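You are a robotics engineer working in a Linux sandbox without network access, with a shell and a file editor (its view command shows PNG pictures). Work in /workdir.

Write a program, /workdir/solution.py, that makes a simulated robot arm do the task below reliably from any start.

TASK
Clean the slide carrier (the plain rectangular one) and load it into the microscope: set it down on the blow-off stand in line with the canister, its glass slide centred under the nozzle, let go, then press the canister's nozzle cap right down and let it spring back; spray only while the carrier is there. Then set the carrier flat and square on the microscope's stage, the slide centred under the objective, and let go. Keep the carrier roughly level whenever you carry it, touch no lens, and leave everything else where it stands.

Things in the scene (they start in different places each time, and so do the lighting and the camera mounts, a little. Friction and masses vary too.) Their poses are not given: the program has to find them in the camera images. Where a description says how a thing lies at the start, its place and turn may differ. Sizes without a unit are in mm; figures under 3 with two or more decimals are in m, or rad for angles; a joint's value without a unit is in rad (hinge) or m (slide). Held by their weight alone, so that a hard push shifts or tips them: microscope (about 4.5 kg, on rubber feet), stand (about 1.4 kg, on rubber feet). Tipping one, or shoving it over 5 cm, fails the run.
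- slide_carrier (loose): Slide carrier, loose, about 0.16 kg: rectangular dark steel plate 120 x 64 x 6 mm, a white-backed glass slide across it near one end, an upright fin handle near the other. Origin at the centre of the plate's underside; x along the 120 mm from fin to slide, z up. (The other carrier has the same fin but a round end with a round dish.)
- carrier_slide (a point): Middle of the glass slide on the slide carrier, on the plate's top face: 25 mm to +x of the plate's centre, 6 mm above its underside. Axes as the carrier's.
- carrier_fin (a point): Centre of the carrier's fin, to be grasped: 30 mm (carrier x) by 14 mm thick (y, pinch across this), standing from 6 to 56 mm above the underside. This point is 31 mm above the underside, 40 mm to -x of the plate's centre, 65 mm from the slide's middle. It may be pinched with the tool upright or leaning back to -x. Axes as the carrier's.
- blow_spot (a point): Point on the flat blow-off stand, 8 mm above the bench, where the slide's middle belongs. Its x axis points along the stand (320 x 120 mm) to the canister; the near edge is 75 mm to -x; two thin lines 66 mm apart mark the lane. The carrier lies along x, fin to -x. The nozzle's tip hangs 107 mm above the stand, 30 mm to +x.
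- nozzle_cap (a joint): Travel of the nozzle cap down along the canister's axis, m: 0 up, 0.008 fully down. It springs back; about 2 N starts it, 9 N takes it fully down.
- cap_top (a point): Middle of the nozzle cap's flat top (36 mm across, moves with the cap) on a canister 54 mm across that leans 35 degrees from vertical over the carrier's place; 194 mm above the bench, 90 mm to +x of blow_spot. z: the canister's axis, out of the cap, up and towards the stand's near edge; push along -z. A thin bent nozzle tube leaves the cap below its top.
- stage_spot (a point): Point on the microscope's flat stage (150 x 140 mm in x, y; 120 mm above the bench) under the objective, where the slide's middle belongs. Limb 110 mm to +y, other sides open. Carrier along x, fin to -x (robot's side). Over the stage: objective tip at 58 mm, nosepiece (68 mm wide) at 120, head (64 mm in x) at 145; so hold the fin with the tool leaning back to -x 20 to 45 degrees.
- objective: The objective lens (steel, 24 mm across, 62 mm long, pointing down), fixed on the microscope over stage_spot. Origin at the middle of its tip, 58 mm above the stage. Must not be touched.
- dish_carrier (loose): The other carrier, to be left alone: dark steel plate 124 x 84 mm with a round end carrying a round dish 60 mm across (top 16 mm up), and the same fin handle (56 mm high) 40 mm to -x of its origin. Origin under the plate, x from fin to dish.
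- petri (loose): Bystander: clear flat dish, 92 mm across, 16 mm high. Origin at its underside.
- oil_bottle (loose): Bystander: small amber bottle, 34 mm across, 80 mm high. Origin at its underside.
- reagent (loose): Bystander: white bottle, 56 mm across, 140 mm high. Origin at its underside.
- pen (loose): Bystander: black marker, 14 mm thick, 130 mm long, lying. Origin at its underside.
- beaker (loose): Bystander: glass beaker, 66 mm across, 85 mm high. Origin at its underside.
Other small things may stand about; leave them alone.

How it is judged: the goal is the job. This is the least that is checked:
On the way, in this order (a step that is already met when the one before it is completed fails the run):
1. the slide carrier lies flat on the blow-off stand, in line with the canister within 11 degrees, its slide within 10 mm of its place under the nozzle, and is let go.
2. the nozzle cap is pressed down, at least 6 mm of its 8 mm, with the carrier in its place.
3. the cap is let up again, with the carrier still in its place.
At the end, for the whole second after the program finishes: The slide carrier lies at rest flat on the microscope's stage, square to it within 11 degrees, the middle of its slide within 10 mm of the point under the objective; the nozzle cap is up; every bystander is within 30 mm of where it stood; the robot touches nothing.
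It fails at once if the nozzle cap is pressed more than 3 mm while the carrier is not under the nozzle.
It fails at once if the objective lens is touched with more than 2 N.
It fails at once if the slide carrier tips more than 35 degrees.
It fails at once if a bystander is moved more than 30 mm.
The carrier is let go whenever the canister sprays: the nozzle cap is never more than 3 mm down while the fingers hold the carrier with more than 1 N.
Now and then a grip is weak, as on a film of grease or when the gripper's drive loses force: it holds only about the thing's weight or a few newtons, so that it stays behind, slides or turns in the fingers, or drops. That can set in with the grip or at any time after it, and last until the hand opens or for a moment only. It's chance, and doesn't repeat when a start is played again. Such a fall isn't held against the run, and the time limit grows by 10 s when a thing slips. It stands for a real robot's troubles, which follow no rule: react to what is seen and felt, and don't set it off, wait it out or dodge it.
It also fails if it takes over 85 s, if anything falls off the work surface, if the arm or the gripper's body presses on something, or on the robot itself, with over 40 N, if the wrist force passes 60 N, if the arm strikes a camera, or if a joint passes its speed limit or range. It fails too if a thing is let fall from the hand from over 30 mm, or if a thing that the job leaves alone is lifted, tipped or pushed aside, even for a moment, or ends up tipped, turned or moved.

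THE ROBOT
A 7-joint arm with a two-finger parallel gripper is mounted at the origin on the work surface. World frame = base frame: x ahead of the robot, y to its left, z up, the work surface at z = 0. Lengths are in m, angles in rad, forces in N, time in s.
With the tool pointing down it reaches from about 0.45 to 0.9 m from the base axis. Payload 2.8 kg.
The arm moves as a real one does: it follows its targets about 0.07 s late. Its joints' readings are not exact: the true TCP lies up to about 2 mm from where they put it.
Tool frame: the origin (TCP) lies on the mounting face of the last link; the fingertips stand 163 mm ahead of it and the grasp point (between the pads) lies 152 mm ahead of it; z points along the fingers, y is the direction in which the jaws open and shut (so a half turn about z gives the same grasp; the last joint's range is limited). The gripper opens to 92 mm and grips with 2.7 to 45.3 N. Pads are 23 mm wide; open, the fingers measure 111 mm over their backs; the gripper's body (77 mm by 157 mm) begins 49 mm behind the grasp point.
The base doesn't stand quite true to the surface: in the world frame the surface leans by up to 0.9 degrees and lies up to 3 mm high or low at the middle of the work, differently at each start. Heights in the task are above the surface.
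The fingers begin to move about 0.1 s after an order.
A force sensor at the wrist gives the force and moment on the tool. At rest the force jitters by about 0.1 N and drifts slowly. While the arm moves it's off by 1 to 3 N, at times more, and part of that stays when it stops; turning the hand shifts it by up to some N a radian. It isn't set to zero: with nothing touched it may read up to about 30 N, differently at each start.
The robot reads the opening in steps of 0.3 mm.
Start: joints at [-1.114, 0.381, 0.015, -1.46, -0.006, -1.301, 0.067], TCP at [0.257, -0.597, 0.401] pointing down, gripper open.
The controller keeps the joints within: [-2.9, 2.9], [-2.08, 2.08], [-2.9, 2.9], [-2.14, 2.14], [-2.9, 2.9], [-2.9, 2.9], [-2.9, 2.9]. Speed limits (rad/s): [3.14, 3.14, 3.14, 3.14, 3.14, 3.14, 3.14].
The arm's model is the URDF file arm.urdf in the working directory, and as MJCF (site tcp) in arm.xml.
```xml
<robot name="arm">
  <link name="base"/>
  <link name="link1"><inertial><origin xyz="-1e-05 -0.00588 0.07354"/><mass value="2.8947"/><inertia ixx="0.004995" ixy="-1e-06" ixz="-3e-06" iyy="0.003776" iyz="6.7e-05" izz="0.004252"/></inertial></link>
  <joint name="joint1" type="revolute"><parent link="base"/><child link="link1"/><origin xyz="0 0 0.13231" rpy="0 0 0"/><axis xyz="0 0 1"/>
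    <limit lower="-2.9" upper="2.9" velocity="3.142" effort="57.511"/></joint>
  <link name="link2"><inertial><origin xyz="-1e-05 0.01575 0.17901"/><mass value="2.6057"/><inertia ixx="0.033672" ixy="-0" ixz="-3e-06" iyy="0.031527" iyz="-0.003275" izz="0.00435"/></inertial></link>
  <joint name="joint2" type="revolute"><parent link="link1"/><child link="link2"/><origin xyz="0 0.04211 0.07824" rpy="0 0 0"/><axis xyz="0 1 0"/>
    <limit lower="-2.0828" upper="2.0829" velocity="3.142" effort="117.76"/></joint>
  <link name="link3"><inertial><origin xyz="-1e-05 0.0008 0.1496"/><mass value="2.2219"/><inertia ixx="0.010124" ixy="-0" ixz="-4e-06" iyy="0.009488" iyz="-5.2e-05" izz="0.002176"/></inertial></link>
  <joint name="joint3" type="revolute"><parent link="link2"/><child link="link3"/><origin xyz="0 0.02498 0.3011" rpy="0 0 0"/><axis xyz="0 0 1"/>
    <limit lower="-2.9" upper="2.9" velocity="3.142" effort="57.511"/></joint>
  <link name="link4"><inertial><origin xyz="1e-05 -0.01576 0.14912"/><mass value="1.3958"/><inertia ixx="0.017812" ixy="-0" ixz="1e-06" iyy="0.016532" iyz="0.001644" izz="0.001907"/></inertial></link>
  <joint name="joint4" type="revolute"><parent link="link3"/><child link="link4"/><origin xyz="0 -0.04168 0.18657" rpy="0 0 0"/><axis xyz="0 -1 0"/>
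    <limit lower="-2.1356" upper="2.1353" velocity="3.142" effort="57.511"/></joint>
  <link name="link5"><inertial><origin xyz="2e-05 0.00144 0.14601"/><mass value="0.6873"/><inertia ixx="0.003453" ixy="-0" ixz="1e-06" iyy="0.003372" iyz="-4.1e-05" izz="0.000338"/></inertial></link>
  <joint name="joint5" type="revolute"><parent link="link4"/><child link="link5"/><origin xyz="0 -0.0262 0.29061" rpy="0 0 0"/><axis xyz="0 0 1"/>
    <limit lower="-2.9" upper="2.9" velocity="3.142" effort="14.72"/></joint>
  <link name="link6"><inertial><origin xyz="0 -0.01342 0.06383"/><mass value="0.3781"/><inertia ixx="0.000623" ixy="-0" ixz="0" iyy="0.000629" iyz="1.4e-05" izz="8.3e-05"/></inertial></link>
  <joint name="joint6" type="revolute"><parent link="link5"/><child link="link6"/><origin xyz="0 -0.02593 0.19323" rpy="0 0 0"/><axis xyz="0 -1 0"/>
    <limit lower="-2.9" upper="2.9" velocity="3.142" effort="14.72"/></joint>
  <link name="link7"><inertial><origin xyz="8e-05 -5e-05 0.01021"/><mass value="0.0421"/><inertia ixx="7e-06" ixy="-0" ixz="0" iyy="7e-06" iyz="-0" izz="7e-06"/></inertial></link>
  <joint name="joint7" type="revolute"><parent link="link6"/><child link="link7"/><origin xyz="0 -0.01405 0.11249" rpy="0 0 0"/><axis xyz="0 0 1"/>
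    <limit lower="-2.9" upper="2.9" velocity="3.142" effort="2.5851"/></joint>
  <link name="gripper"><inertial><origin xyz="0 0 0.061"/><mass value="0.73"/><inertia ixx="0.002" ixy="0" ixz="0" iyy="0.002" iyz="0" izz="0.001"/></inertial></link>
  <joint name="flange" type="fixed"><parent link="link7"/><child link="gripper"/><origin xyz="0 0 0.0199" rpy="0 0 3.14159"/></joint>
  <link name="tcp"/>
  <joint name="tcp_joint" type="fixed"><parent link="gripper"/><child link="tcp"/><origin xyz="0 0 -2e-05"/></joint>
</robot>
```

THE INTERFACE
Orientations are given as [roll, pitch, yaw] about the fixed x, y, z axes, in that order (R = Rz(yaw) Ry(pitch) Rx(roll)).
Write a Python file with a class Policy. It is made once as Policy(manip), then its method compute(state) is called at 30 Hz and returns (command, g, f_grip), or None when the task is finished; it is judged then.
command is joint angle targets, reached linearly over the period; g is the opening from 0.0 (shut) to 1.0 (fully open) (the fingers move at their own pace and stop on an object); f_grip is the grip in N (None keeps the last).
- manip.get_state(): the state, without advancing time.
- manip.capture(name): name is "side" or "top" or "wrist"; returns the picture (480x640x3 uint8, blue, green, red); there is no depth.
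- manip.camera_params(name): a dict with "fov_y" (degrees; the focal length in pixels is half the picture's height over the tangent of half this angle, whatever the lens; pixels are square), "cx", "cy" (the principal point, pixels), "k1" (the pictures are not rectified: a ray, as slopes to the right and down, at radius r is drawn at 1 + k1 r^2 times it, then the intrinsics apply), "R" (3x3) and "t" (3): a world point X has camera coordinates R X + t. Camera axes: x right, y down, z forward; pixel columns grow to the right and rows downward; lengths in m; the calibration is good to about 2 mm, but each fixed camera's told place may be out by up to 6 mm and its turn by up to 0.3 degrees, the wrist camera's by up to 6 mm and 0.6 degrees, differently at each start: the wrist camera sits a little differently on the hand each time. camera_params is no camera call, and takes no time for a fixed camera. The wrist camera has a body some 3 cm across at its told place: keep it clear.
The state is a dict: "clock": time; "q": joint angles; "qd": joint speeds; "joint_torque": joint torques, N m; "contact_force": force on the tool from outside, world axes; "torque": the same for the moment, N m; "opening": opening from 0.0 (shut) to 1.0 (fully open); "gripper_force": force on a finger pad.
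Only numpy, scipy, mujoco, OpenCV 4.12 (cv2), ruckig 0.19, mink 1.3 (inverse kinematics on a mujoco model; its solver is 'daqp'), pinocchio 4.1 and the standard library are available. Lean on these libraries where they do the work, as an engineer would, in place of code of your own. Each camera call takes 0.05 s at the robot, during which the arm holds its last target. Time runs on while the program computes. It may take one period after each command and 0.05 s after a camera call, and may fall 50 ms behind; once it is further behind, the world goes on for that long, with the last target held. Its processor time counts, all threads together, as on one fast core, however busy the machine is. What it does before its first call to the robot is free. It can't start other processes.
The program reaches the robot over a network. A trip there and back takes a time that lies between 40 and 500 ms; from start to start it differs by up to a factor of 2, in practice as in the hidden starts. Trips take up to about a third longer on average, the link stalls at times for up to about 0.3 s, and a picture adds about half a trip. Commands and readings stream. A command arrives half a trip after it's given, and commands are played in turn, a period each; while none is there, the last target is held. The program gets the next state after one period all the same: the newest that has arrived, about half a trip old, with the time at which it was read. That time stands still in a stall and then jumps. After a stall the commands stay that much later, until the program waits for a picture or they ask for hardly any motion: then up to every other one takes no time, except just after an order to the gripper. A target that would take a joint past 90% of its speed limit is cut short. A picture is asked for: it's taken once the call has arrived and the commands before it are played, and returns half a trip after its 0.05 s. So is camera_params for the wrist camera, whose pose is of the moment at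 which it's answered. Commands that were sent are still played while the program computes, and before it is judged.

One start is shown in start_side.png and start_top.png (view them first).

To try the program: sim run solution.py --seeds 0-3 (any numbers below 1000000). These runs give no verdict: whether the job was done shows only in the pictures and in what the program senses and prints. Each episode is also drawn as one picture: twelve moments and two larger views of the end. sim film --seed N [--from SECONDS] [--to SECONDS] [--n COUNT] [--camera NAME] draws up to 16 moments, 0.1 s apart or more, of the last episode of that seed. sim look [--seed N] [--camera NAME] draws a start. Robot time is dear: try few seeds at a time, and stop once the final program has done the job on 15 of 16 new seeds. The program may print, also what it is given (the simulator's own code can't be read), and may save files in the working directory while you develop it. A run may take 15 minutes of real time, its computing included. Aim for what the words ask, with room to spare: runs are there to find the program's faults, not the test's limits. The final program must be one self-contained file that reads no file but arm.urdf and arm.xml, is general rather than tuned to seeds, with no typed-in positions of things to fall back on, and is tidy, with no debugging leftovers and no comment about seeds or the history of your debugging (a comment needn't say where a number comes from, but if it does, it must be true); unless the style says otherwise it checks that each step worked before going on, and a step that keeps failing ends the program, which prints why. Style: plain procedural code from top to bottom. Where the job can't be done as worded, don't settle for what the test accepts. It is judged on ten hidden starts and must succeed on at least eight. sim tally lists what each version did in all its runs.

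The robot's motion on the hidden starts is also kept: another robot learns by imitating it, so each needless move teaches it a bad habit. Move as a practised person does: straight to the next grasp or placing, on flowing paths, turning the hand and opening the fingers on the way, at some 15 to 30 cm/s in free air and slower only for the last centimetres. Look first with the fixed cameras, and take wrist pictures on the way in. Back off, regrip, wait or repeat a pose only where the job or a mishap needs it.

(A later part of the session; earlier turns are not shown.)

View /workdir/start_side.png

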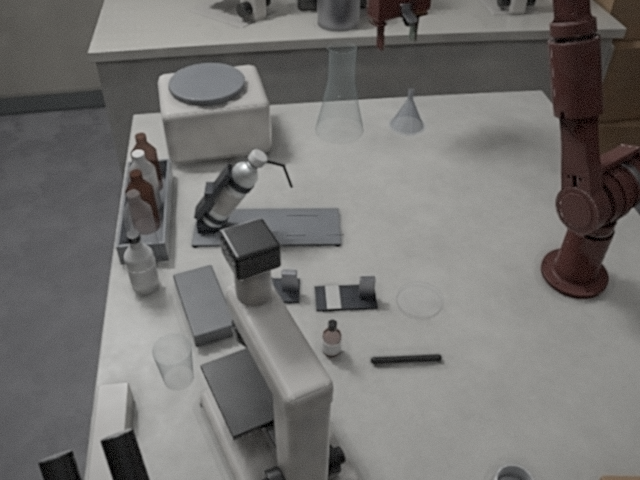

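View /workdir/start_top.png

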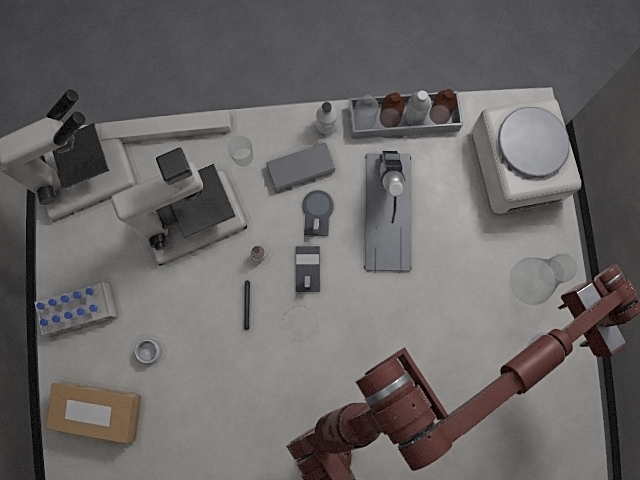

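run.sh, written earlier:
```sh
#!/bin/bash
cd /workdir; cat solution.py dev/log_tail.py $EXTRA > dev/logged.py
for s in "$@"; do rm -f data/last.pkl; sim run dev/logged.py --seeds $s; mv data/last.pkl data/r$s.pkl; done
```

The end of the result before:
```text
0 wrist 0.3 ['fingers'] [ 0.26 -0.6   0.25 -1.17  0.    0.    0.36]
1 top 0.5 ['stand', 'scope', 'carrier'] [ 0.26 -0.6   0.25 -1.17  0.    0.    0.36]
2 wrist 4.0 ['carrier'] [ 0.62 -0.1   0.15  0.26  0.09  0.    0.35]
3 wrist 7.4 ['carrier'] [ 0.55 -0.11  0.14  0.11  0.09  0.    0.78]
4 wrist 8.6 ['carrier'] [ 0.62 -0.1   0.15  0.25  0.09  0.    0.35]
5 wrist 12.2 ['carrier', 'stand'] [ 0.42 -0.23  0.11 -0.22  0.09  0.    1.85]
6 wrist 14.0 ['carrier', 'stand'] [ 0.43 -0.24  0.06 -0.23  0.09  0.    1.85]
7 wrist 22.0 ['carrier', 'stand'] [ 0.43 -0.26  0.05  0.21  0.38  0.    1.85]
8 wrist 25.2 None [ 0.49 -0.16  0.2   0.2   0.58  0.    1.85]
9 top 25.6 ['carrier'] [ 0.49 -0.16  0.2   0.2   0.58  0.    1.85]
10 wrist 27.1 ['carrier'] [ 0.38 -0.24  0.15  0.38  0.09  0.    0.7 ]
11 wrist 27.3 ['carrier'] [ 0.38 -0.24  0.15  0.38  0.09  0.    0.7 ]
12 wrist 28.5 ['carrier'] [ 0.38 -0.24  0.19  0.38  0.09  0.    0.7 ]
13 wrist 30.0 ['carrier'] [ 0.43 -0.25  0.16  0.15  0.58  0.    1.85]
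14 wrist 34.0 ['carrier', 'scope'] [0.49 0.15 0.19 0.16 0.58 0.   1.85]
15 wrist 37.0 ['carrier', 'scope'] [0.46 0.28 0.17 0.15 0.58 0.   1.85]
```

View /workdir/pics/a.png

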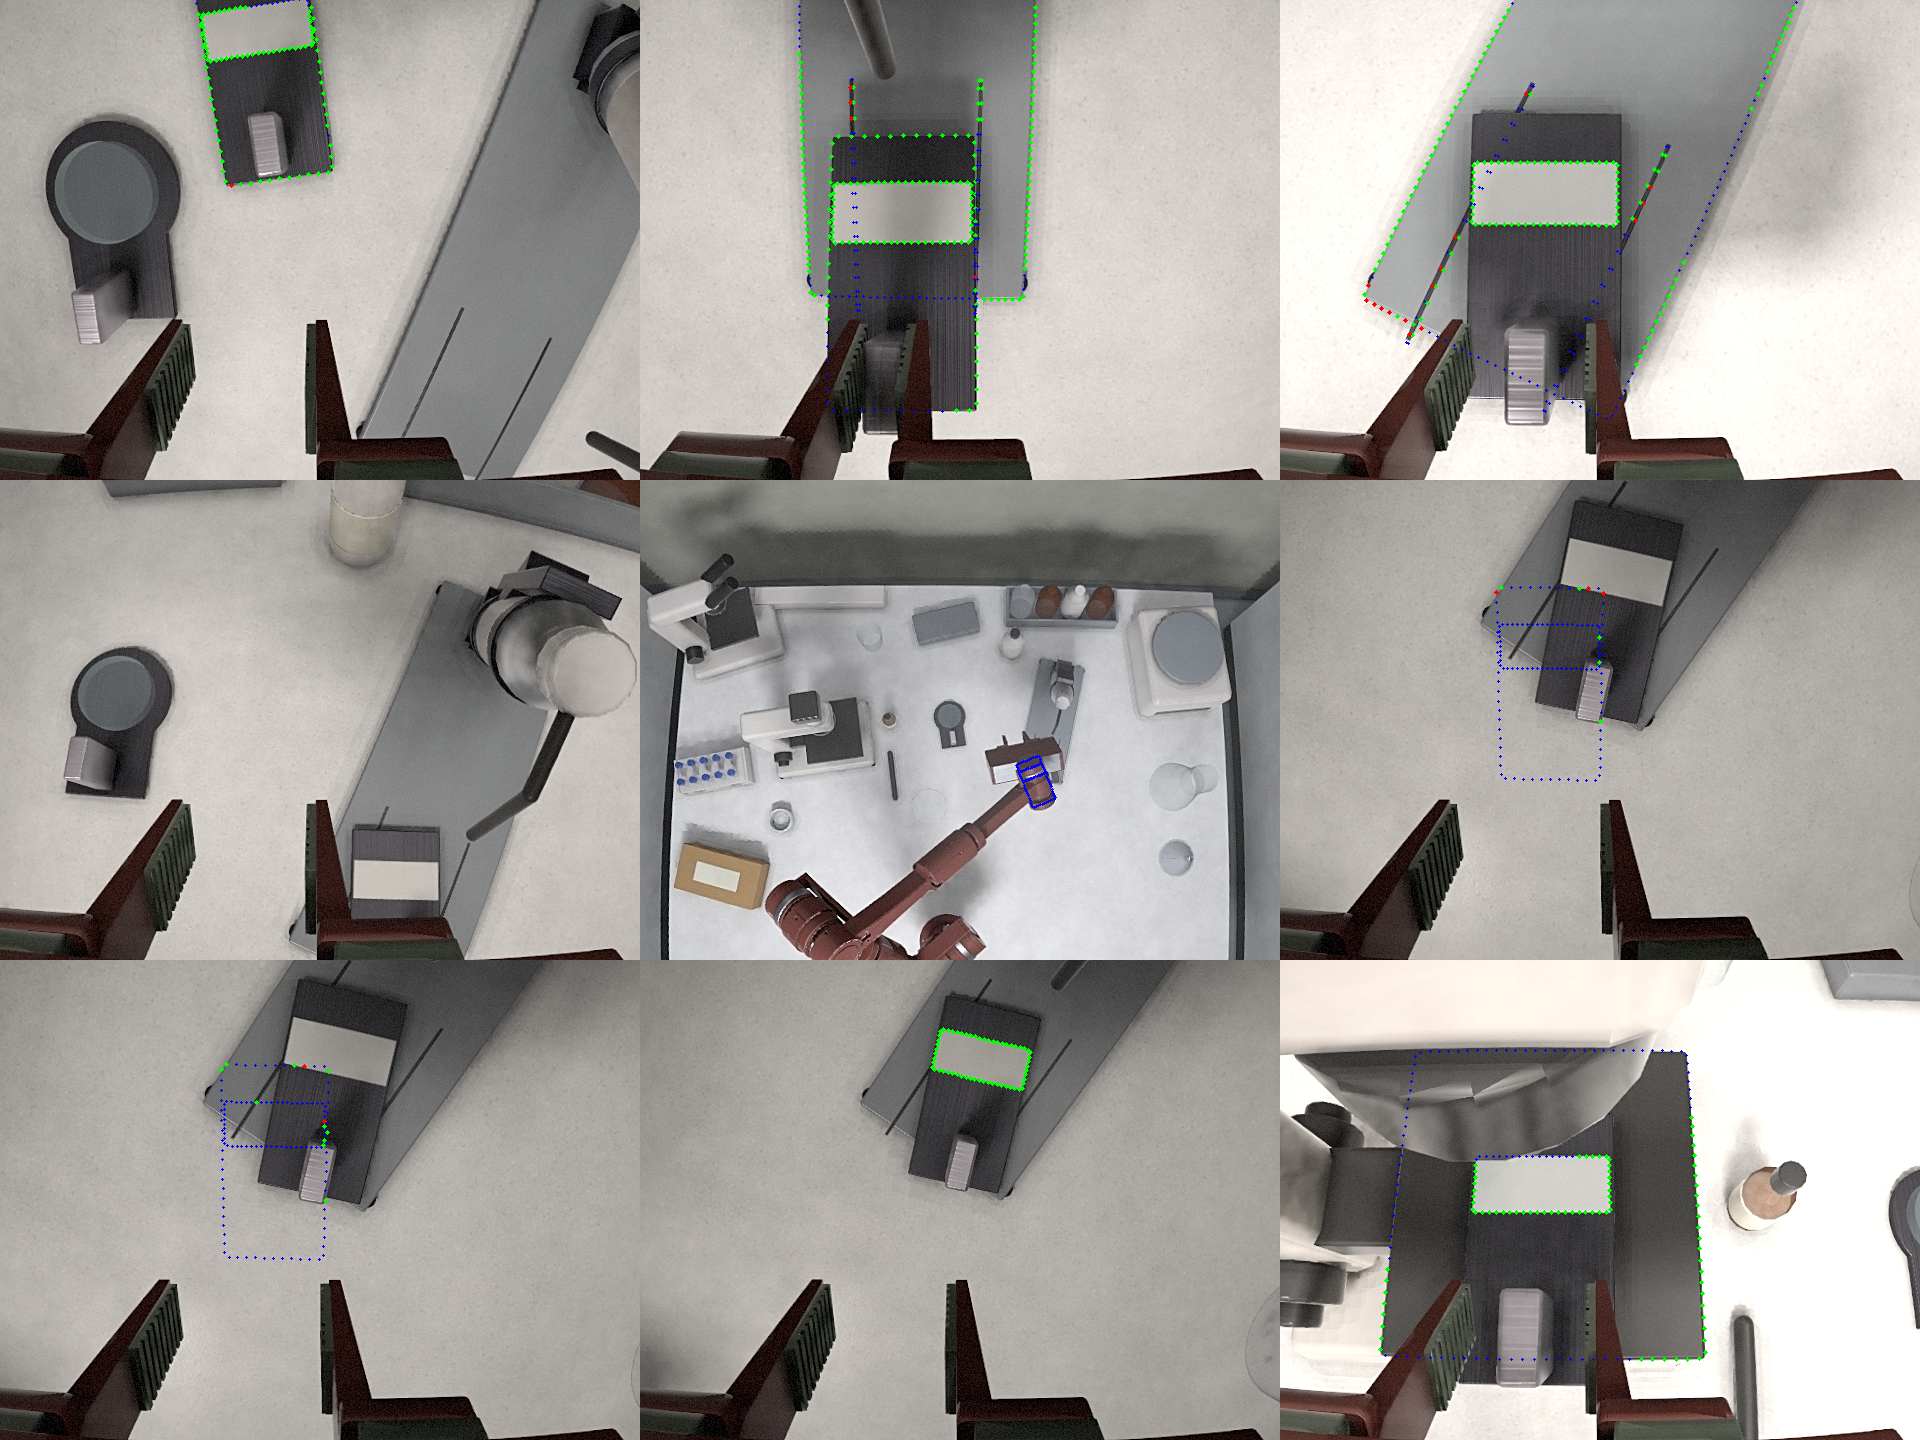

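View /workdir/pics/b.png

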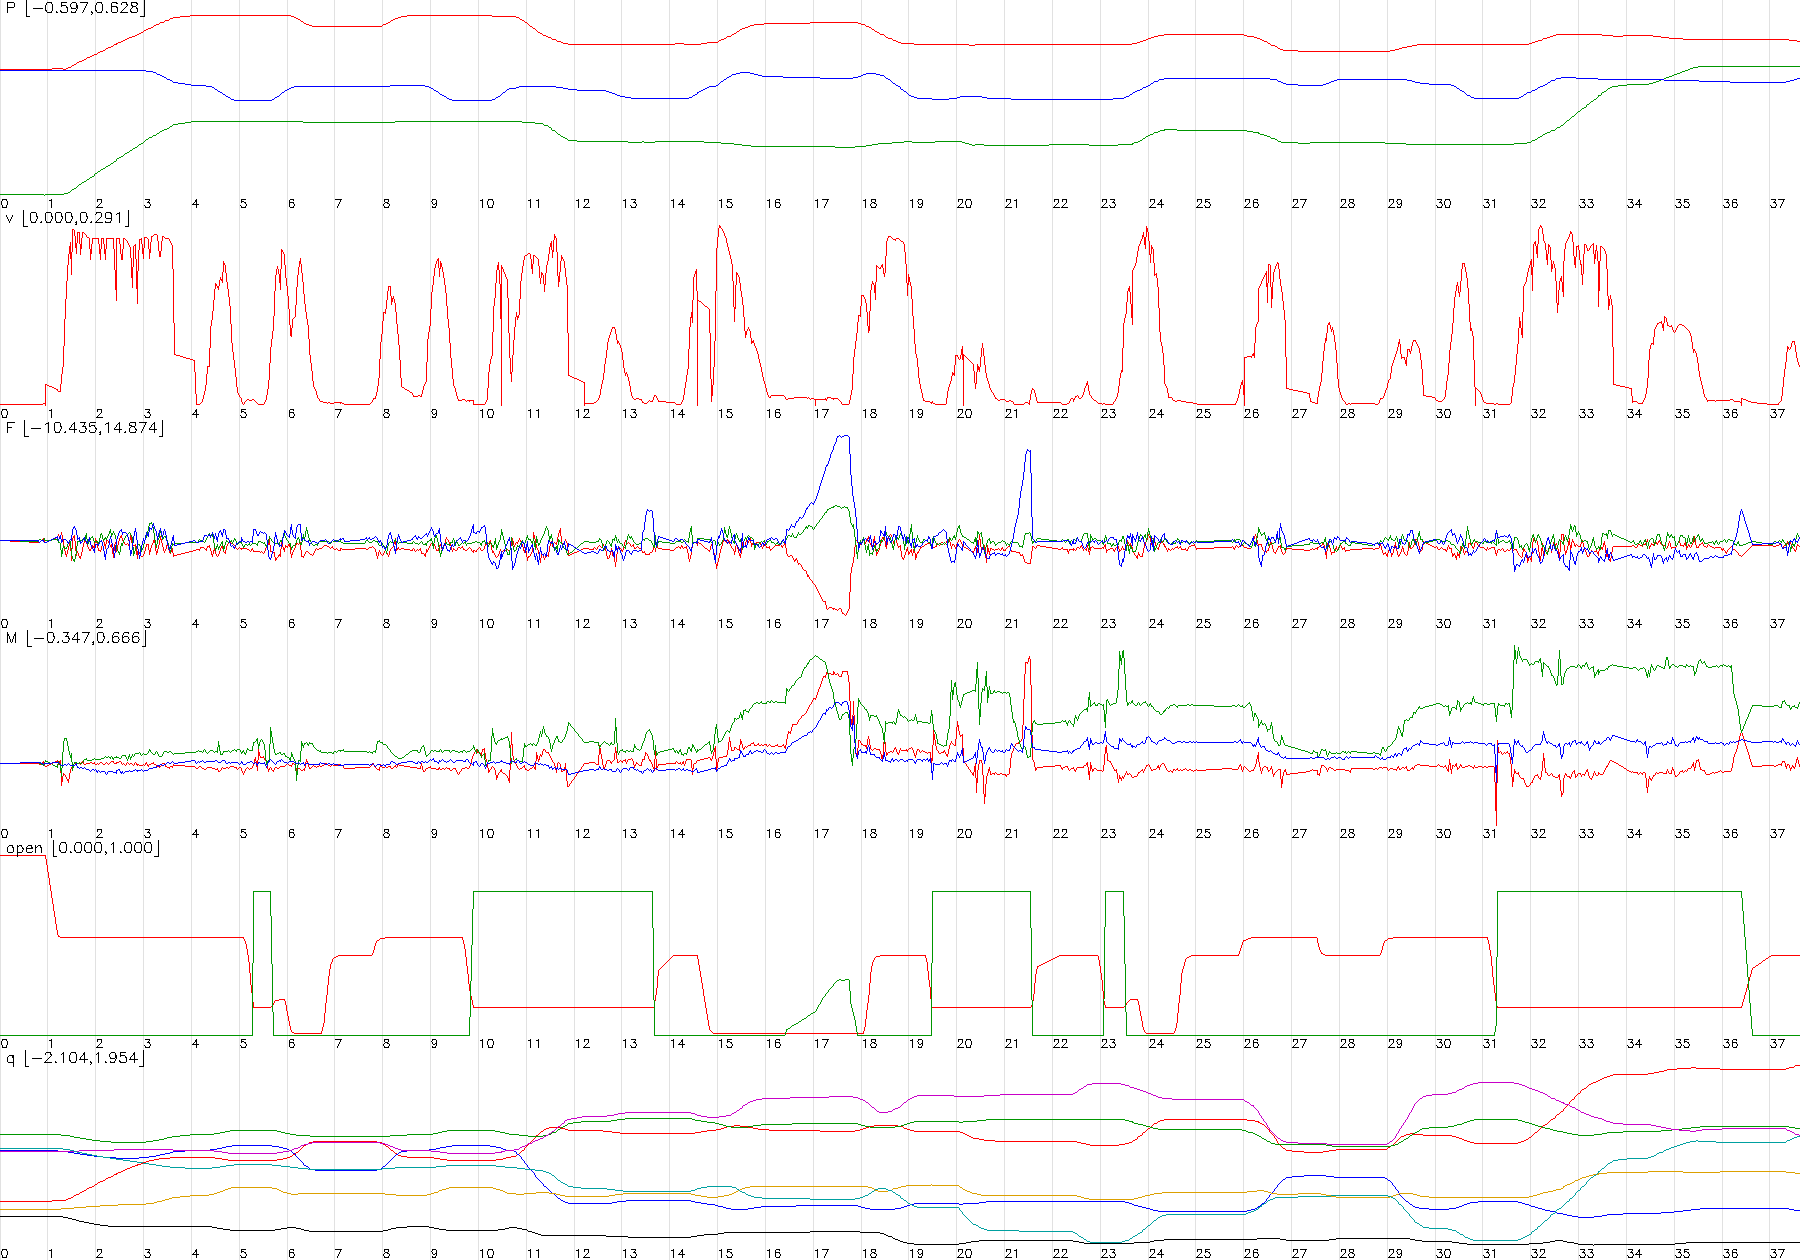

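```bash
cd /workdir && cat > /tmp/e.py <<'EOF'
from ed import Ed
with Ed() as e:
    e.cut('''        score, T = max(found, key=lambda hit''','''    raise Failure("the carrier was lost''','''        for score, T in sorted(found, key=lambda hit: -hit[0]):
            believe_lying(T, [0.02, 0.02, 0.003, 0.05, 0.05, 0.1])
            before = scene.x, scene.cov
            if fit(view, ["carrier"], (6, 3, 2))["carrier"] > 0.7:
                return
            scene.x, scene.cov = before
''')
    e.rep('''            if surface_under(T)[0] == name:
''','''            if score > 0.35 and surface_under(T)[0] == name:
''')
    e.rep('''        lost = lost or (scene.hold is not None and not holding())
''','''        lost = lost or (scene.hold is not None and not holding())
        if not lost:
            robot.last_held = path[np.linalg.norm(path[:, :3] - grasp_point(), axis=1).argmin()]
''')
    e.cut('def recover():','def insist(','''def recover():
    """Open the hand and find out where the carrier lies now; after a slip, from where it was last held."""
    dropped, scene.hold = scene.hold is not None, None
    if dropped:
        robot.opening = OPEN
        back = np.r_[robot.last_held[:2], max(robot.last_held[Z], robot.pose[Z]), robot.last_held[3:]]
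    else:
        yield from open_fingers()
        try:
            return see_lying_carrier()
        except Mishap:
            back = shifted(robot.pose, up=0.040)
    yield from move([within_reach(back)])
    yield from open_fingers()
    find_lost_carrier()


''')
    e.rep('''    believe("carrier", 0, [0.002] * 6)
''','''    robot.last_held = robot.pose
    believe("carrier", 0, [0.002] * 6)
''')
EOF
PYTHONPATH=dev python /tmp/e.py; cat > /tmp/d.py <<'EOF'
import sys;sys.path.insert(0,'/workdir');sys.path.insert(0,'/workdir/dev')
from replay import *
os_,of=S.search,S.fit;log=[]
S.search=lambda *a:(r:=os_(*a),log.append(round(r[0],2)))[0]
S.fit=lambda *a:(r:=of(*a),log.append(('fit',round(float(r['carrier']),2))))[0]
for s in (6,2,3,9):
  L=pickle.load(open(f'data/r{s}.pkl','rb'));k=S.robot.link=RL(L)
  for i,p in enumerate(L['pics']):
    if i<2 or p['cam']!='wrist' or p['before']['hold'] is not None: continue
    vars(S.scene).update(p.get('after',p['before']));S.scene.x=S.scene.x.copy();S.scene.cov=S.scene.cov.copy();ref=S.where('carrier');k.p=p;S.robot.pose=p['pose'];log.clear()
    n=[0]
    def cap(c):
        if c!='wrist': raise S.Failure('next camera')
        return p['im']
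    k.capture=cap
    try: S.find_lost_carrier();T=np.linalg.inv(ref)@S.where('carrier');m=np.round(T[:3,3]*1000,1)
    except S.Failure as e: m=e
    print(s,i,log,m)
EOF
python /tmp/d.py; python dev/mc.py 40 20 drop | grep -v "done T" | cut -c1-200
```

```text
6 2 [0.63, 0.83, 0.81, ('fit', 0.98)] [ 0.3 -0.2  0.2]
6 3 [0.65, 0.7, 0.68, ('fit', 0.99)] [ 0. -0.  0.]
6 4 [0.62, 0.85, 0.83, ('fit', 0.98)] [0.5 1.5 0.1]
6 6 [0.6, 0.66, 0.63, ('fit', 1.0)] [ 0.1 -0.7 -0.4]
6 7 [0.66, 0.67, 0.64, ('fit', 0.71)] [ 1.4  1.2 -0.1]
6 8 [0.6, 0.5, 0.48, ('fit', 1.0)] [ 425.7 -250.7   52.7]
6 10 [0.46, 0.7, 0.67, ('fit', 0.69)] next camera
6 11 [0.45, 0.7, 0.67, ('fit', 0.69)] next camera
6 12 [0.65, 0.7, 0.67, ('fit', 1.0)] [-0. -0. -0.]
6 13 [0.59, 0.64, 0.62, ('fit', 1.0)] [-0.  1. -0.]
6 15 [0.87, 0.53, 0.51, ('fit', 1.0)] [-1.3 -0.2  0.2]
2 2 [0.57, 0.82, 0.81, ('fit', 0.99)] [ 0.   0.1 -0.8]
2 4 [0.64, 0.68, 0.66, ('fit', 1.0)] [ 0.3 -0.2 -1. ]
2 6 [0.67, 0.54, 0.54] next camera
3 2 [0.66, 0.8, 0.81, ('fit', 1.0)] [-0.2 -0.1 -1.1]
3 4 [0.71, 0.69, 0.69, ('fit', 0.76)] [ 0.3 -2.2 -1.7]
3 6 [0.8, 0.49, 0.49, ('fit', 0.32)] next camera
9 2 [0.64, 0.79, 0.78, ('fit', 1.0)] [ 0.2 -0.3 -0.8]
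9 4 [0.54, 0.65, 0.65, ('fit', 0.81)] [ 0.1 -2.9 -1. ]
9 6 [0.72, 0.47, 0.49, ('fit', 1.0)] [-4.  -1.  -0.3]
32 [ 0.55  0.09 -0.14  0.47 -0.28 -0.23  0.47  0.33 -0.02] stopped: the hand ran into something T=13.9 grasps=3 spin=22 v=1.6 a=17 {}
33 [ 0.6  -0.16 -0.69  0.52 -0.27 -0.36  0.46  0.24  0.08] stopped: the hand ran into something T=6.2 grasps=2 spin=5 v=1.7 a=6 {}
39 [ 0.51 -0.04 -0.41  0.41 -0.37 -0.23  0.44  0.31  0.07] stopped: the hand ran into something T=7.0 grasps=2 spin=5 v=1.3 a=4 {}
(array([  5,  22,  33, 314, 317, 320]), array([ 2,  1, 28,  2,  2,  5])) mean [19.8975  3.15    0.225   1.5827 13.3839  0.925 ] max [32.1     5.      1.      1.9156 24.5479  1.    ]
{'c_plate-s_tube1': 16, 'h_cam-s_tube1': 13, 'h_cam-s_tube2': 13, 'h_cam-m_head': 18, 'h_cam-m_cube': 19, 'h_fing-m_stage': 18, 'h_fing-s_tube1': 17, 'h_brk-s_tube1': 27, 'h_body-s_tube1': 15, 'h_body
```

```bash
cd /workdir && cat > /tmp/e.py <<'EOF'
from ed import Ed
with Ed() as e:
    e.cut('def find_lost_carrier():','''    raise Failure("the carrier was lost''','''def find_lost_carrier():
    """Search every surface around the hand for the carrier, with one camera after another."""
    for camera, cell, reaches in (("wrist", 0.003, (14, 7, 3, 2)), ("top", 0.004, (4, 2)), ("side", 0.004, (4, 2))):
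        view, found = photograph(camera), []
        for name, surface, extent in surfaces():
            below = apply(np.linalg.inv(surface), robot.pose[:3])[:2]
            low, high = np.clip([below - 0.2, below + 0.2], *extent)
            turns = robot.pose[YAW] - heading(surface) + np.radians(np.arange(-75, 76, 5))
            score, T = search(view, SLIDE if name == "scope" else EDGES["carrier"],
                              surface @ frame(*(low + high) / 2 - [0.025, 0], PINCH[2]), (high - low) / 2, turns, cell)
            if score > 0.35 and surface_under(T)[0] == name:
                found.append((score, T))
        for _, T in sorted(found, key=lambda hit: -hit[0]):
            believe_lying(T, [0.02, 0.02, 0.003, 0.05, 0.05, 0.1])
            before = scene.x, scene.cov
            if fit(view, ["carrier"], reaches)["carrier"] > 0.7:
                return
            scene.x, scene.cov = before
''')
EOF
PYTHONPATH=dev python /tmp/e.py; python /tmp/d.py
```

```text
6 2 [0.34, 0.46, 0.8, ('fit', 0.98)] [ 0.3 -0.2  0.2]
6 3 [0.16, 0.35, 0.69, ('fit', 0.99)] [-0.  0.  0.]
6 4 [0.35, 0.47, 0.82, ('fit', 0.98)] [ 0.5  1.4 -0. ]
6 6 [0.3, 0.65, 0.61, ('fit', 1.0)] [ 0.1 -0.6 -0.5]
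6 7 [0.0, 0.66, 0.63, ('fit', 1.0)] [ 1.4 -1.5  0.2]
6 8 [0.16, 0.51, 0.49, ('fit', 1.0)] [ 425.7 -250.6   52.8]
6 10 [0.0, 0.71, 0.68, ('fit', 1.0)] [ 45.2 -27.2   7.7]
6 11 [0.0, 0.7, 0.69, ('fit', 1.0)] [ 44.4 -25.9   7.6]
6 12 [0.0, 0.7, 0.68, ('fit', 1.0)] [ 0.  -0.1  0. ]
6 13 [0.42, 0.64, 0.63, ('fit', 1.0)] [-0.2  1.1 -0.1]
6 15 [0.87, 0.27, 0.5, ('fit', 1.0)] [-1.2 -0.3  0.3]
2 2 [0.21, 0.17, 0.81, ('fit', 0.99)] [-0.1  0.2 -0.9]
2 4 [0.17, 0.7, 0.68, ('fit', 1.0)] [ 0.3 -0.2 -1. ]
2 6 [0.69, 0.07, 0.55, ('fit', 1.0)] [-1.6 -0.4  0.5]
3 2 [0.5, 0.42, 0.79, ('fit', 1.0)] [-0.2 -0.  -1. ]
3 4 [0.63, 0.69, 0.67, ('fit', 1.0)] [-0.2 -0.4 -2. ]
3 6 [0.79, 0.19, 0.48, ('fit', 0.18), ('fit', 0.45)] next camera
9 2 [0.21, 0.34, 0.76, ('fit', 1.0)] [ 0.2 -0.3 -0.8]
9 4 [0.21, 0.68, 0.64, ('fit', 1.0)] [-0.2 -0.4 -1.1]
9 6 [0.72, 0.15, 0.49, ('fit', 1.0)] [-4.  -1.  -0.3]
```

```bash
cd /workdir && cat > /tmp/e.py <<'EOF'
from ed import Ed
with Ed() as e:
    e.cut('def recover():','def insist(','''def recover():
    """Open the hand and find out where the carrier lies now; after a slip, from where it was last held."""
    if scene.hold is not None:
        back, robot.opening = robot.last_held, OPEN
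        believe_lying(frame(*back[:3], rz=back[YAW]), FALLEN)
        yield from move([within_reach(np.r_[back[:2], max(back[Z], robot.pose[Z]), back[3:]])])
    yield from open_fingers()
    try:
        see_lying_carrier()
    except Mishap:
        if not find_lost_carrier():
            yield from move([within_reach(shifted(robot.pose, up=0.040))])
            if not find_lost_carrier():
                raise Failure("the carrier was lost and no camera shows it") from None


''')
    e.rep('''            believe_lying(T, [0.02, 0.02, 0.003, 0.05, 0.05, 0.1])''','''            believe_lying(T, FALLEN)''')
    e.rep('''> 0.7:
                return
            scene.x, scene.cov = before
    raise Failure("the carrier was lost and no camera shows it")
''','''> 0.7:
                return True
            scene.x, scene.cov = before
    return False
''')
    e.rep('''one camera after another."""''','''one camera after another; True if found."""''')
    e.rep('''"bench", "stand", "scope", "carrier"])}
''','''"bench", "stand", "scope", "carrier"])}
SET_DOWN = 0.008, 0.004, 0.0005, 0.005, 0.005, 0.03  # how unsure a carrier's pose is after it is let go
FALLEN = 0.02, 0.02, 0.003, 0.05, 0.05, 0.1
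''')
    e.rep('''frame(*scene.x[PARTS["carrier"]]),
                  [0.008, 0.004, 0.0005, 0.005, 0.005, 0.03])''','''frame(*scene.x[PARTS["carrier"]]), SET_DOWN)''')
EOF
PYTHONPATH=dev python /tmp/e.py; python dev/mc.py 30 20 drop | grep -v "done T" | cut -c1-200
(echo; echo "_PLAN={'carry_to_stand':('drop',.12),'carry_to_stage':('drop',.15)}"; cat dev/inj.py) > dev/fb.py;  EXTRA=dev/fb.py dev/run.sh 11 2>&1 | cut -c1-200;  python dev/tr.py 11 >/dev/null
cat > dev/all.py <<'EOF'
import sys;sys.path.insert(0,'dev');sys.path.insert(0,'.')
from show import *
L=pickle.load(open(f'data/r{sys.argv[1]}.pkl','rb'));ims=[]
for i,p in enumerate(L['pics'][2:],2):
    im=draw(view_of(p),p['im'],p.get('things',['carrier']),1);cv2.putText(im,f"{i} {p['st']['clock']:.1f}",(5,25),0,.8,(0,0,255),2);ims.append(im)
while len(ims)%3: ims.append(ims[0]*0)
cv2.imwrite('pics/a.png',np.vstack([np.hstack(ims[i:i+3]) for i in range(0,len(ims),3)]))
EOF
python dev/all.py 11
```

```text
10 [ 0.7  -0.02  0.63  0.51 -0.23 -0.36  0.47  0.27  0.17] stopped: the arm cannot reach [ 0.498 -0.06   0.086] on its way T=17.8 grasps=3 spin=305 v=1.8 a=20 {}
11 [ 0.68  0.13 -0.45  0.42 -0.33 -0.27  0.48  0.25  0.29] stopped: the hand cannot get at the carrier where it lies T=21.6 grasps=3 spin=320 v=1.8 a=19 {'c_plate-m_base': (-6, 20.1)}
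28 [ 0.69  0.12  0.54  0.52 -0.25 -0.28  0.51  0.32  0.23] stopped: the hand ran into something T=14.2 grasps=3 spin=27 v=1.6 a=18 {}
(array([ 27,  33, 305, 314, 317, 320]), array([ 1, 21,  1,  2,  2,  3])) mean [20.2433  3.4333  0.2667  1.5925 14.5218  0.9   ] max [30.7333  5.      1.      1.9386 24.5528  1.    ]
{'c_plate-s_tube1': 16, 'h_cam-s_tube1': 14, 'h_cam-s_tube2': 14, 'h_cam-m_head': 18, 'h_cam-m_cube': 19, 'h_fing-m_stage': 17, 'h_fing-s_tube1': 17, 'h_brk-s_tube1': 27, 'h_body-s_tube1': 24, 'h_body
seed 11: ran (35.77 s, 0.94 s of it while the program computed)
  peaks (forces smoothed over 0.04 s; joint_speed as a share of its limit): {'wrist_N': 19.02, 'joint_speed': 0.58}
  printed:
      0.20 fit wrist {'fingers': 1.0}
      0.33 fit top {'stand': 1.0, 'scope': 0.93, 'carrier': 0.98}
      3.98 fit wrist {'carrier': 1.0}
      fault over 5.61 0.28
    clean_slide: the carrier slipped out of the fingers
      7.23 fit wrist {'carrier': 1.0}
      7.81 fit wrist {'carrier': 1.0}
      11.31 fit wrist {'carrier': 0.97, 'stand': 0.94} [ 0.3 -0.3 -0.9 -1.1  3.4  2.6]
      13.46 fit wrist {'carrier': 1.0, 'stand': 0.91}
    carrier on the stand: 0.6 mm and 0.2 degrees off
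    cap pressed 9.1 mm with 16.0 N
      22.04 fit wrist {'carrier': 1.0, 'stand': 0.7}
      fault over 23.64 0.28
    load_microscope: the carrier slipped out of the fingers
      25.69 fit wrist {'carrier': 1.0}
      26.62 fit wrist {'carrier': 1.0}
      30.65 fit wrist {'carrier': 1.0, 'scope': 0.93} [ 1.   0.1  0.3  0.3  2.  -2.6]
      33.83 fit wrist {'carrier': 1.0, 'scope': 1.0}
    carrier on the scope: 3.1 mm and 4.7 degrees off
    done
      bench [ 0.  -0.  -3.5 -5.8 -6.2 -0. ] wrist [1.1 3.9 6.2 0.9 5.6 2.8] pose [0.35 0.28 0.17 0.05 0.3  3.14 3.14]
seed 11 drawn, picture: /workdir/pics/film_34_11.png
1 run
```

View /workdir/pics/a.png

View /workdir/pics/b.png

View /workdir/pics/film_34_11.png

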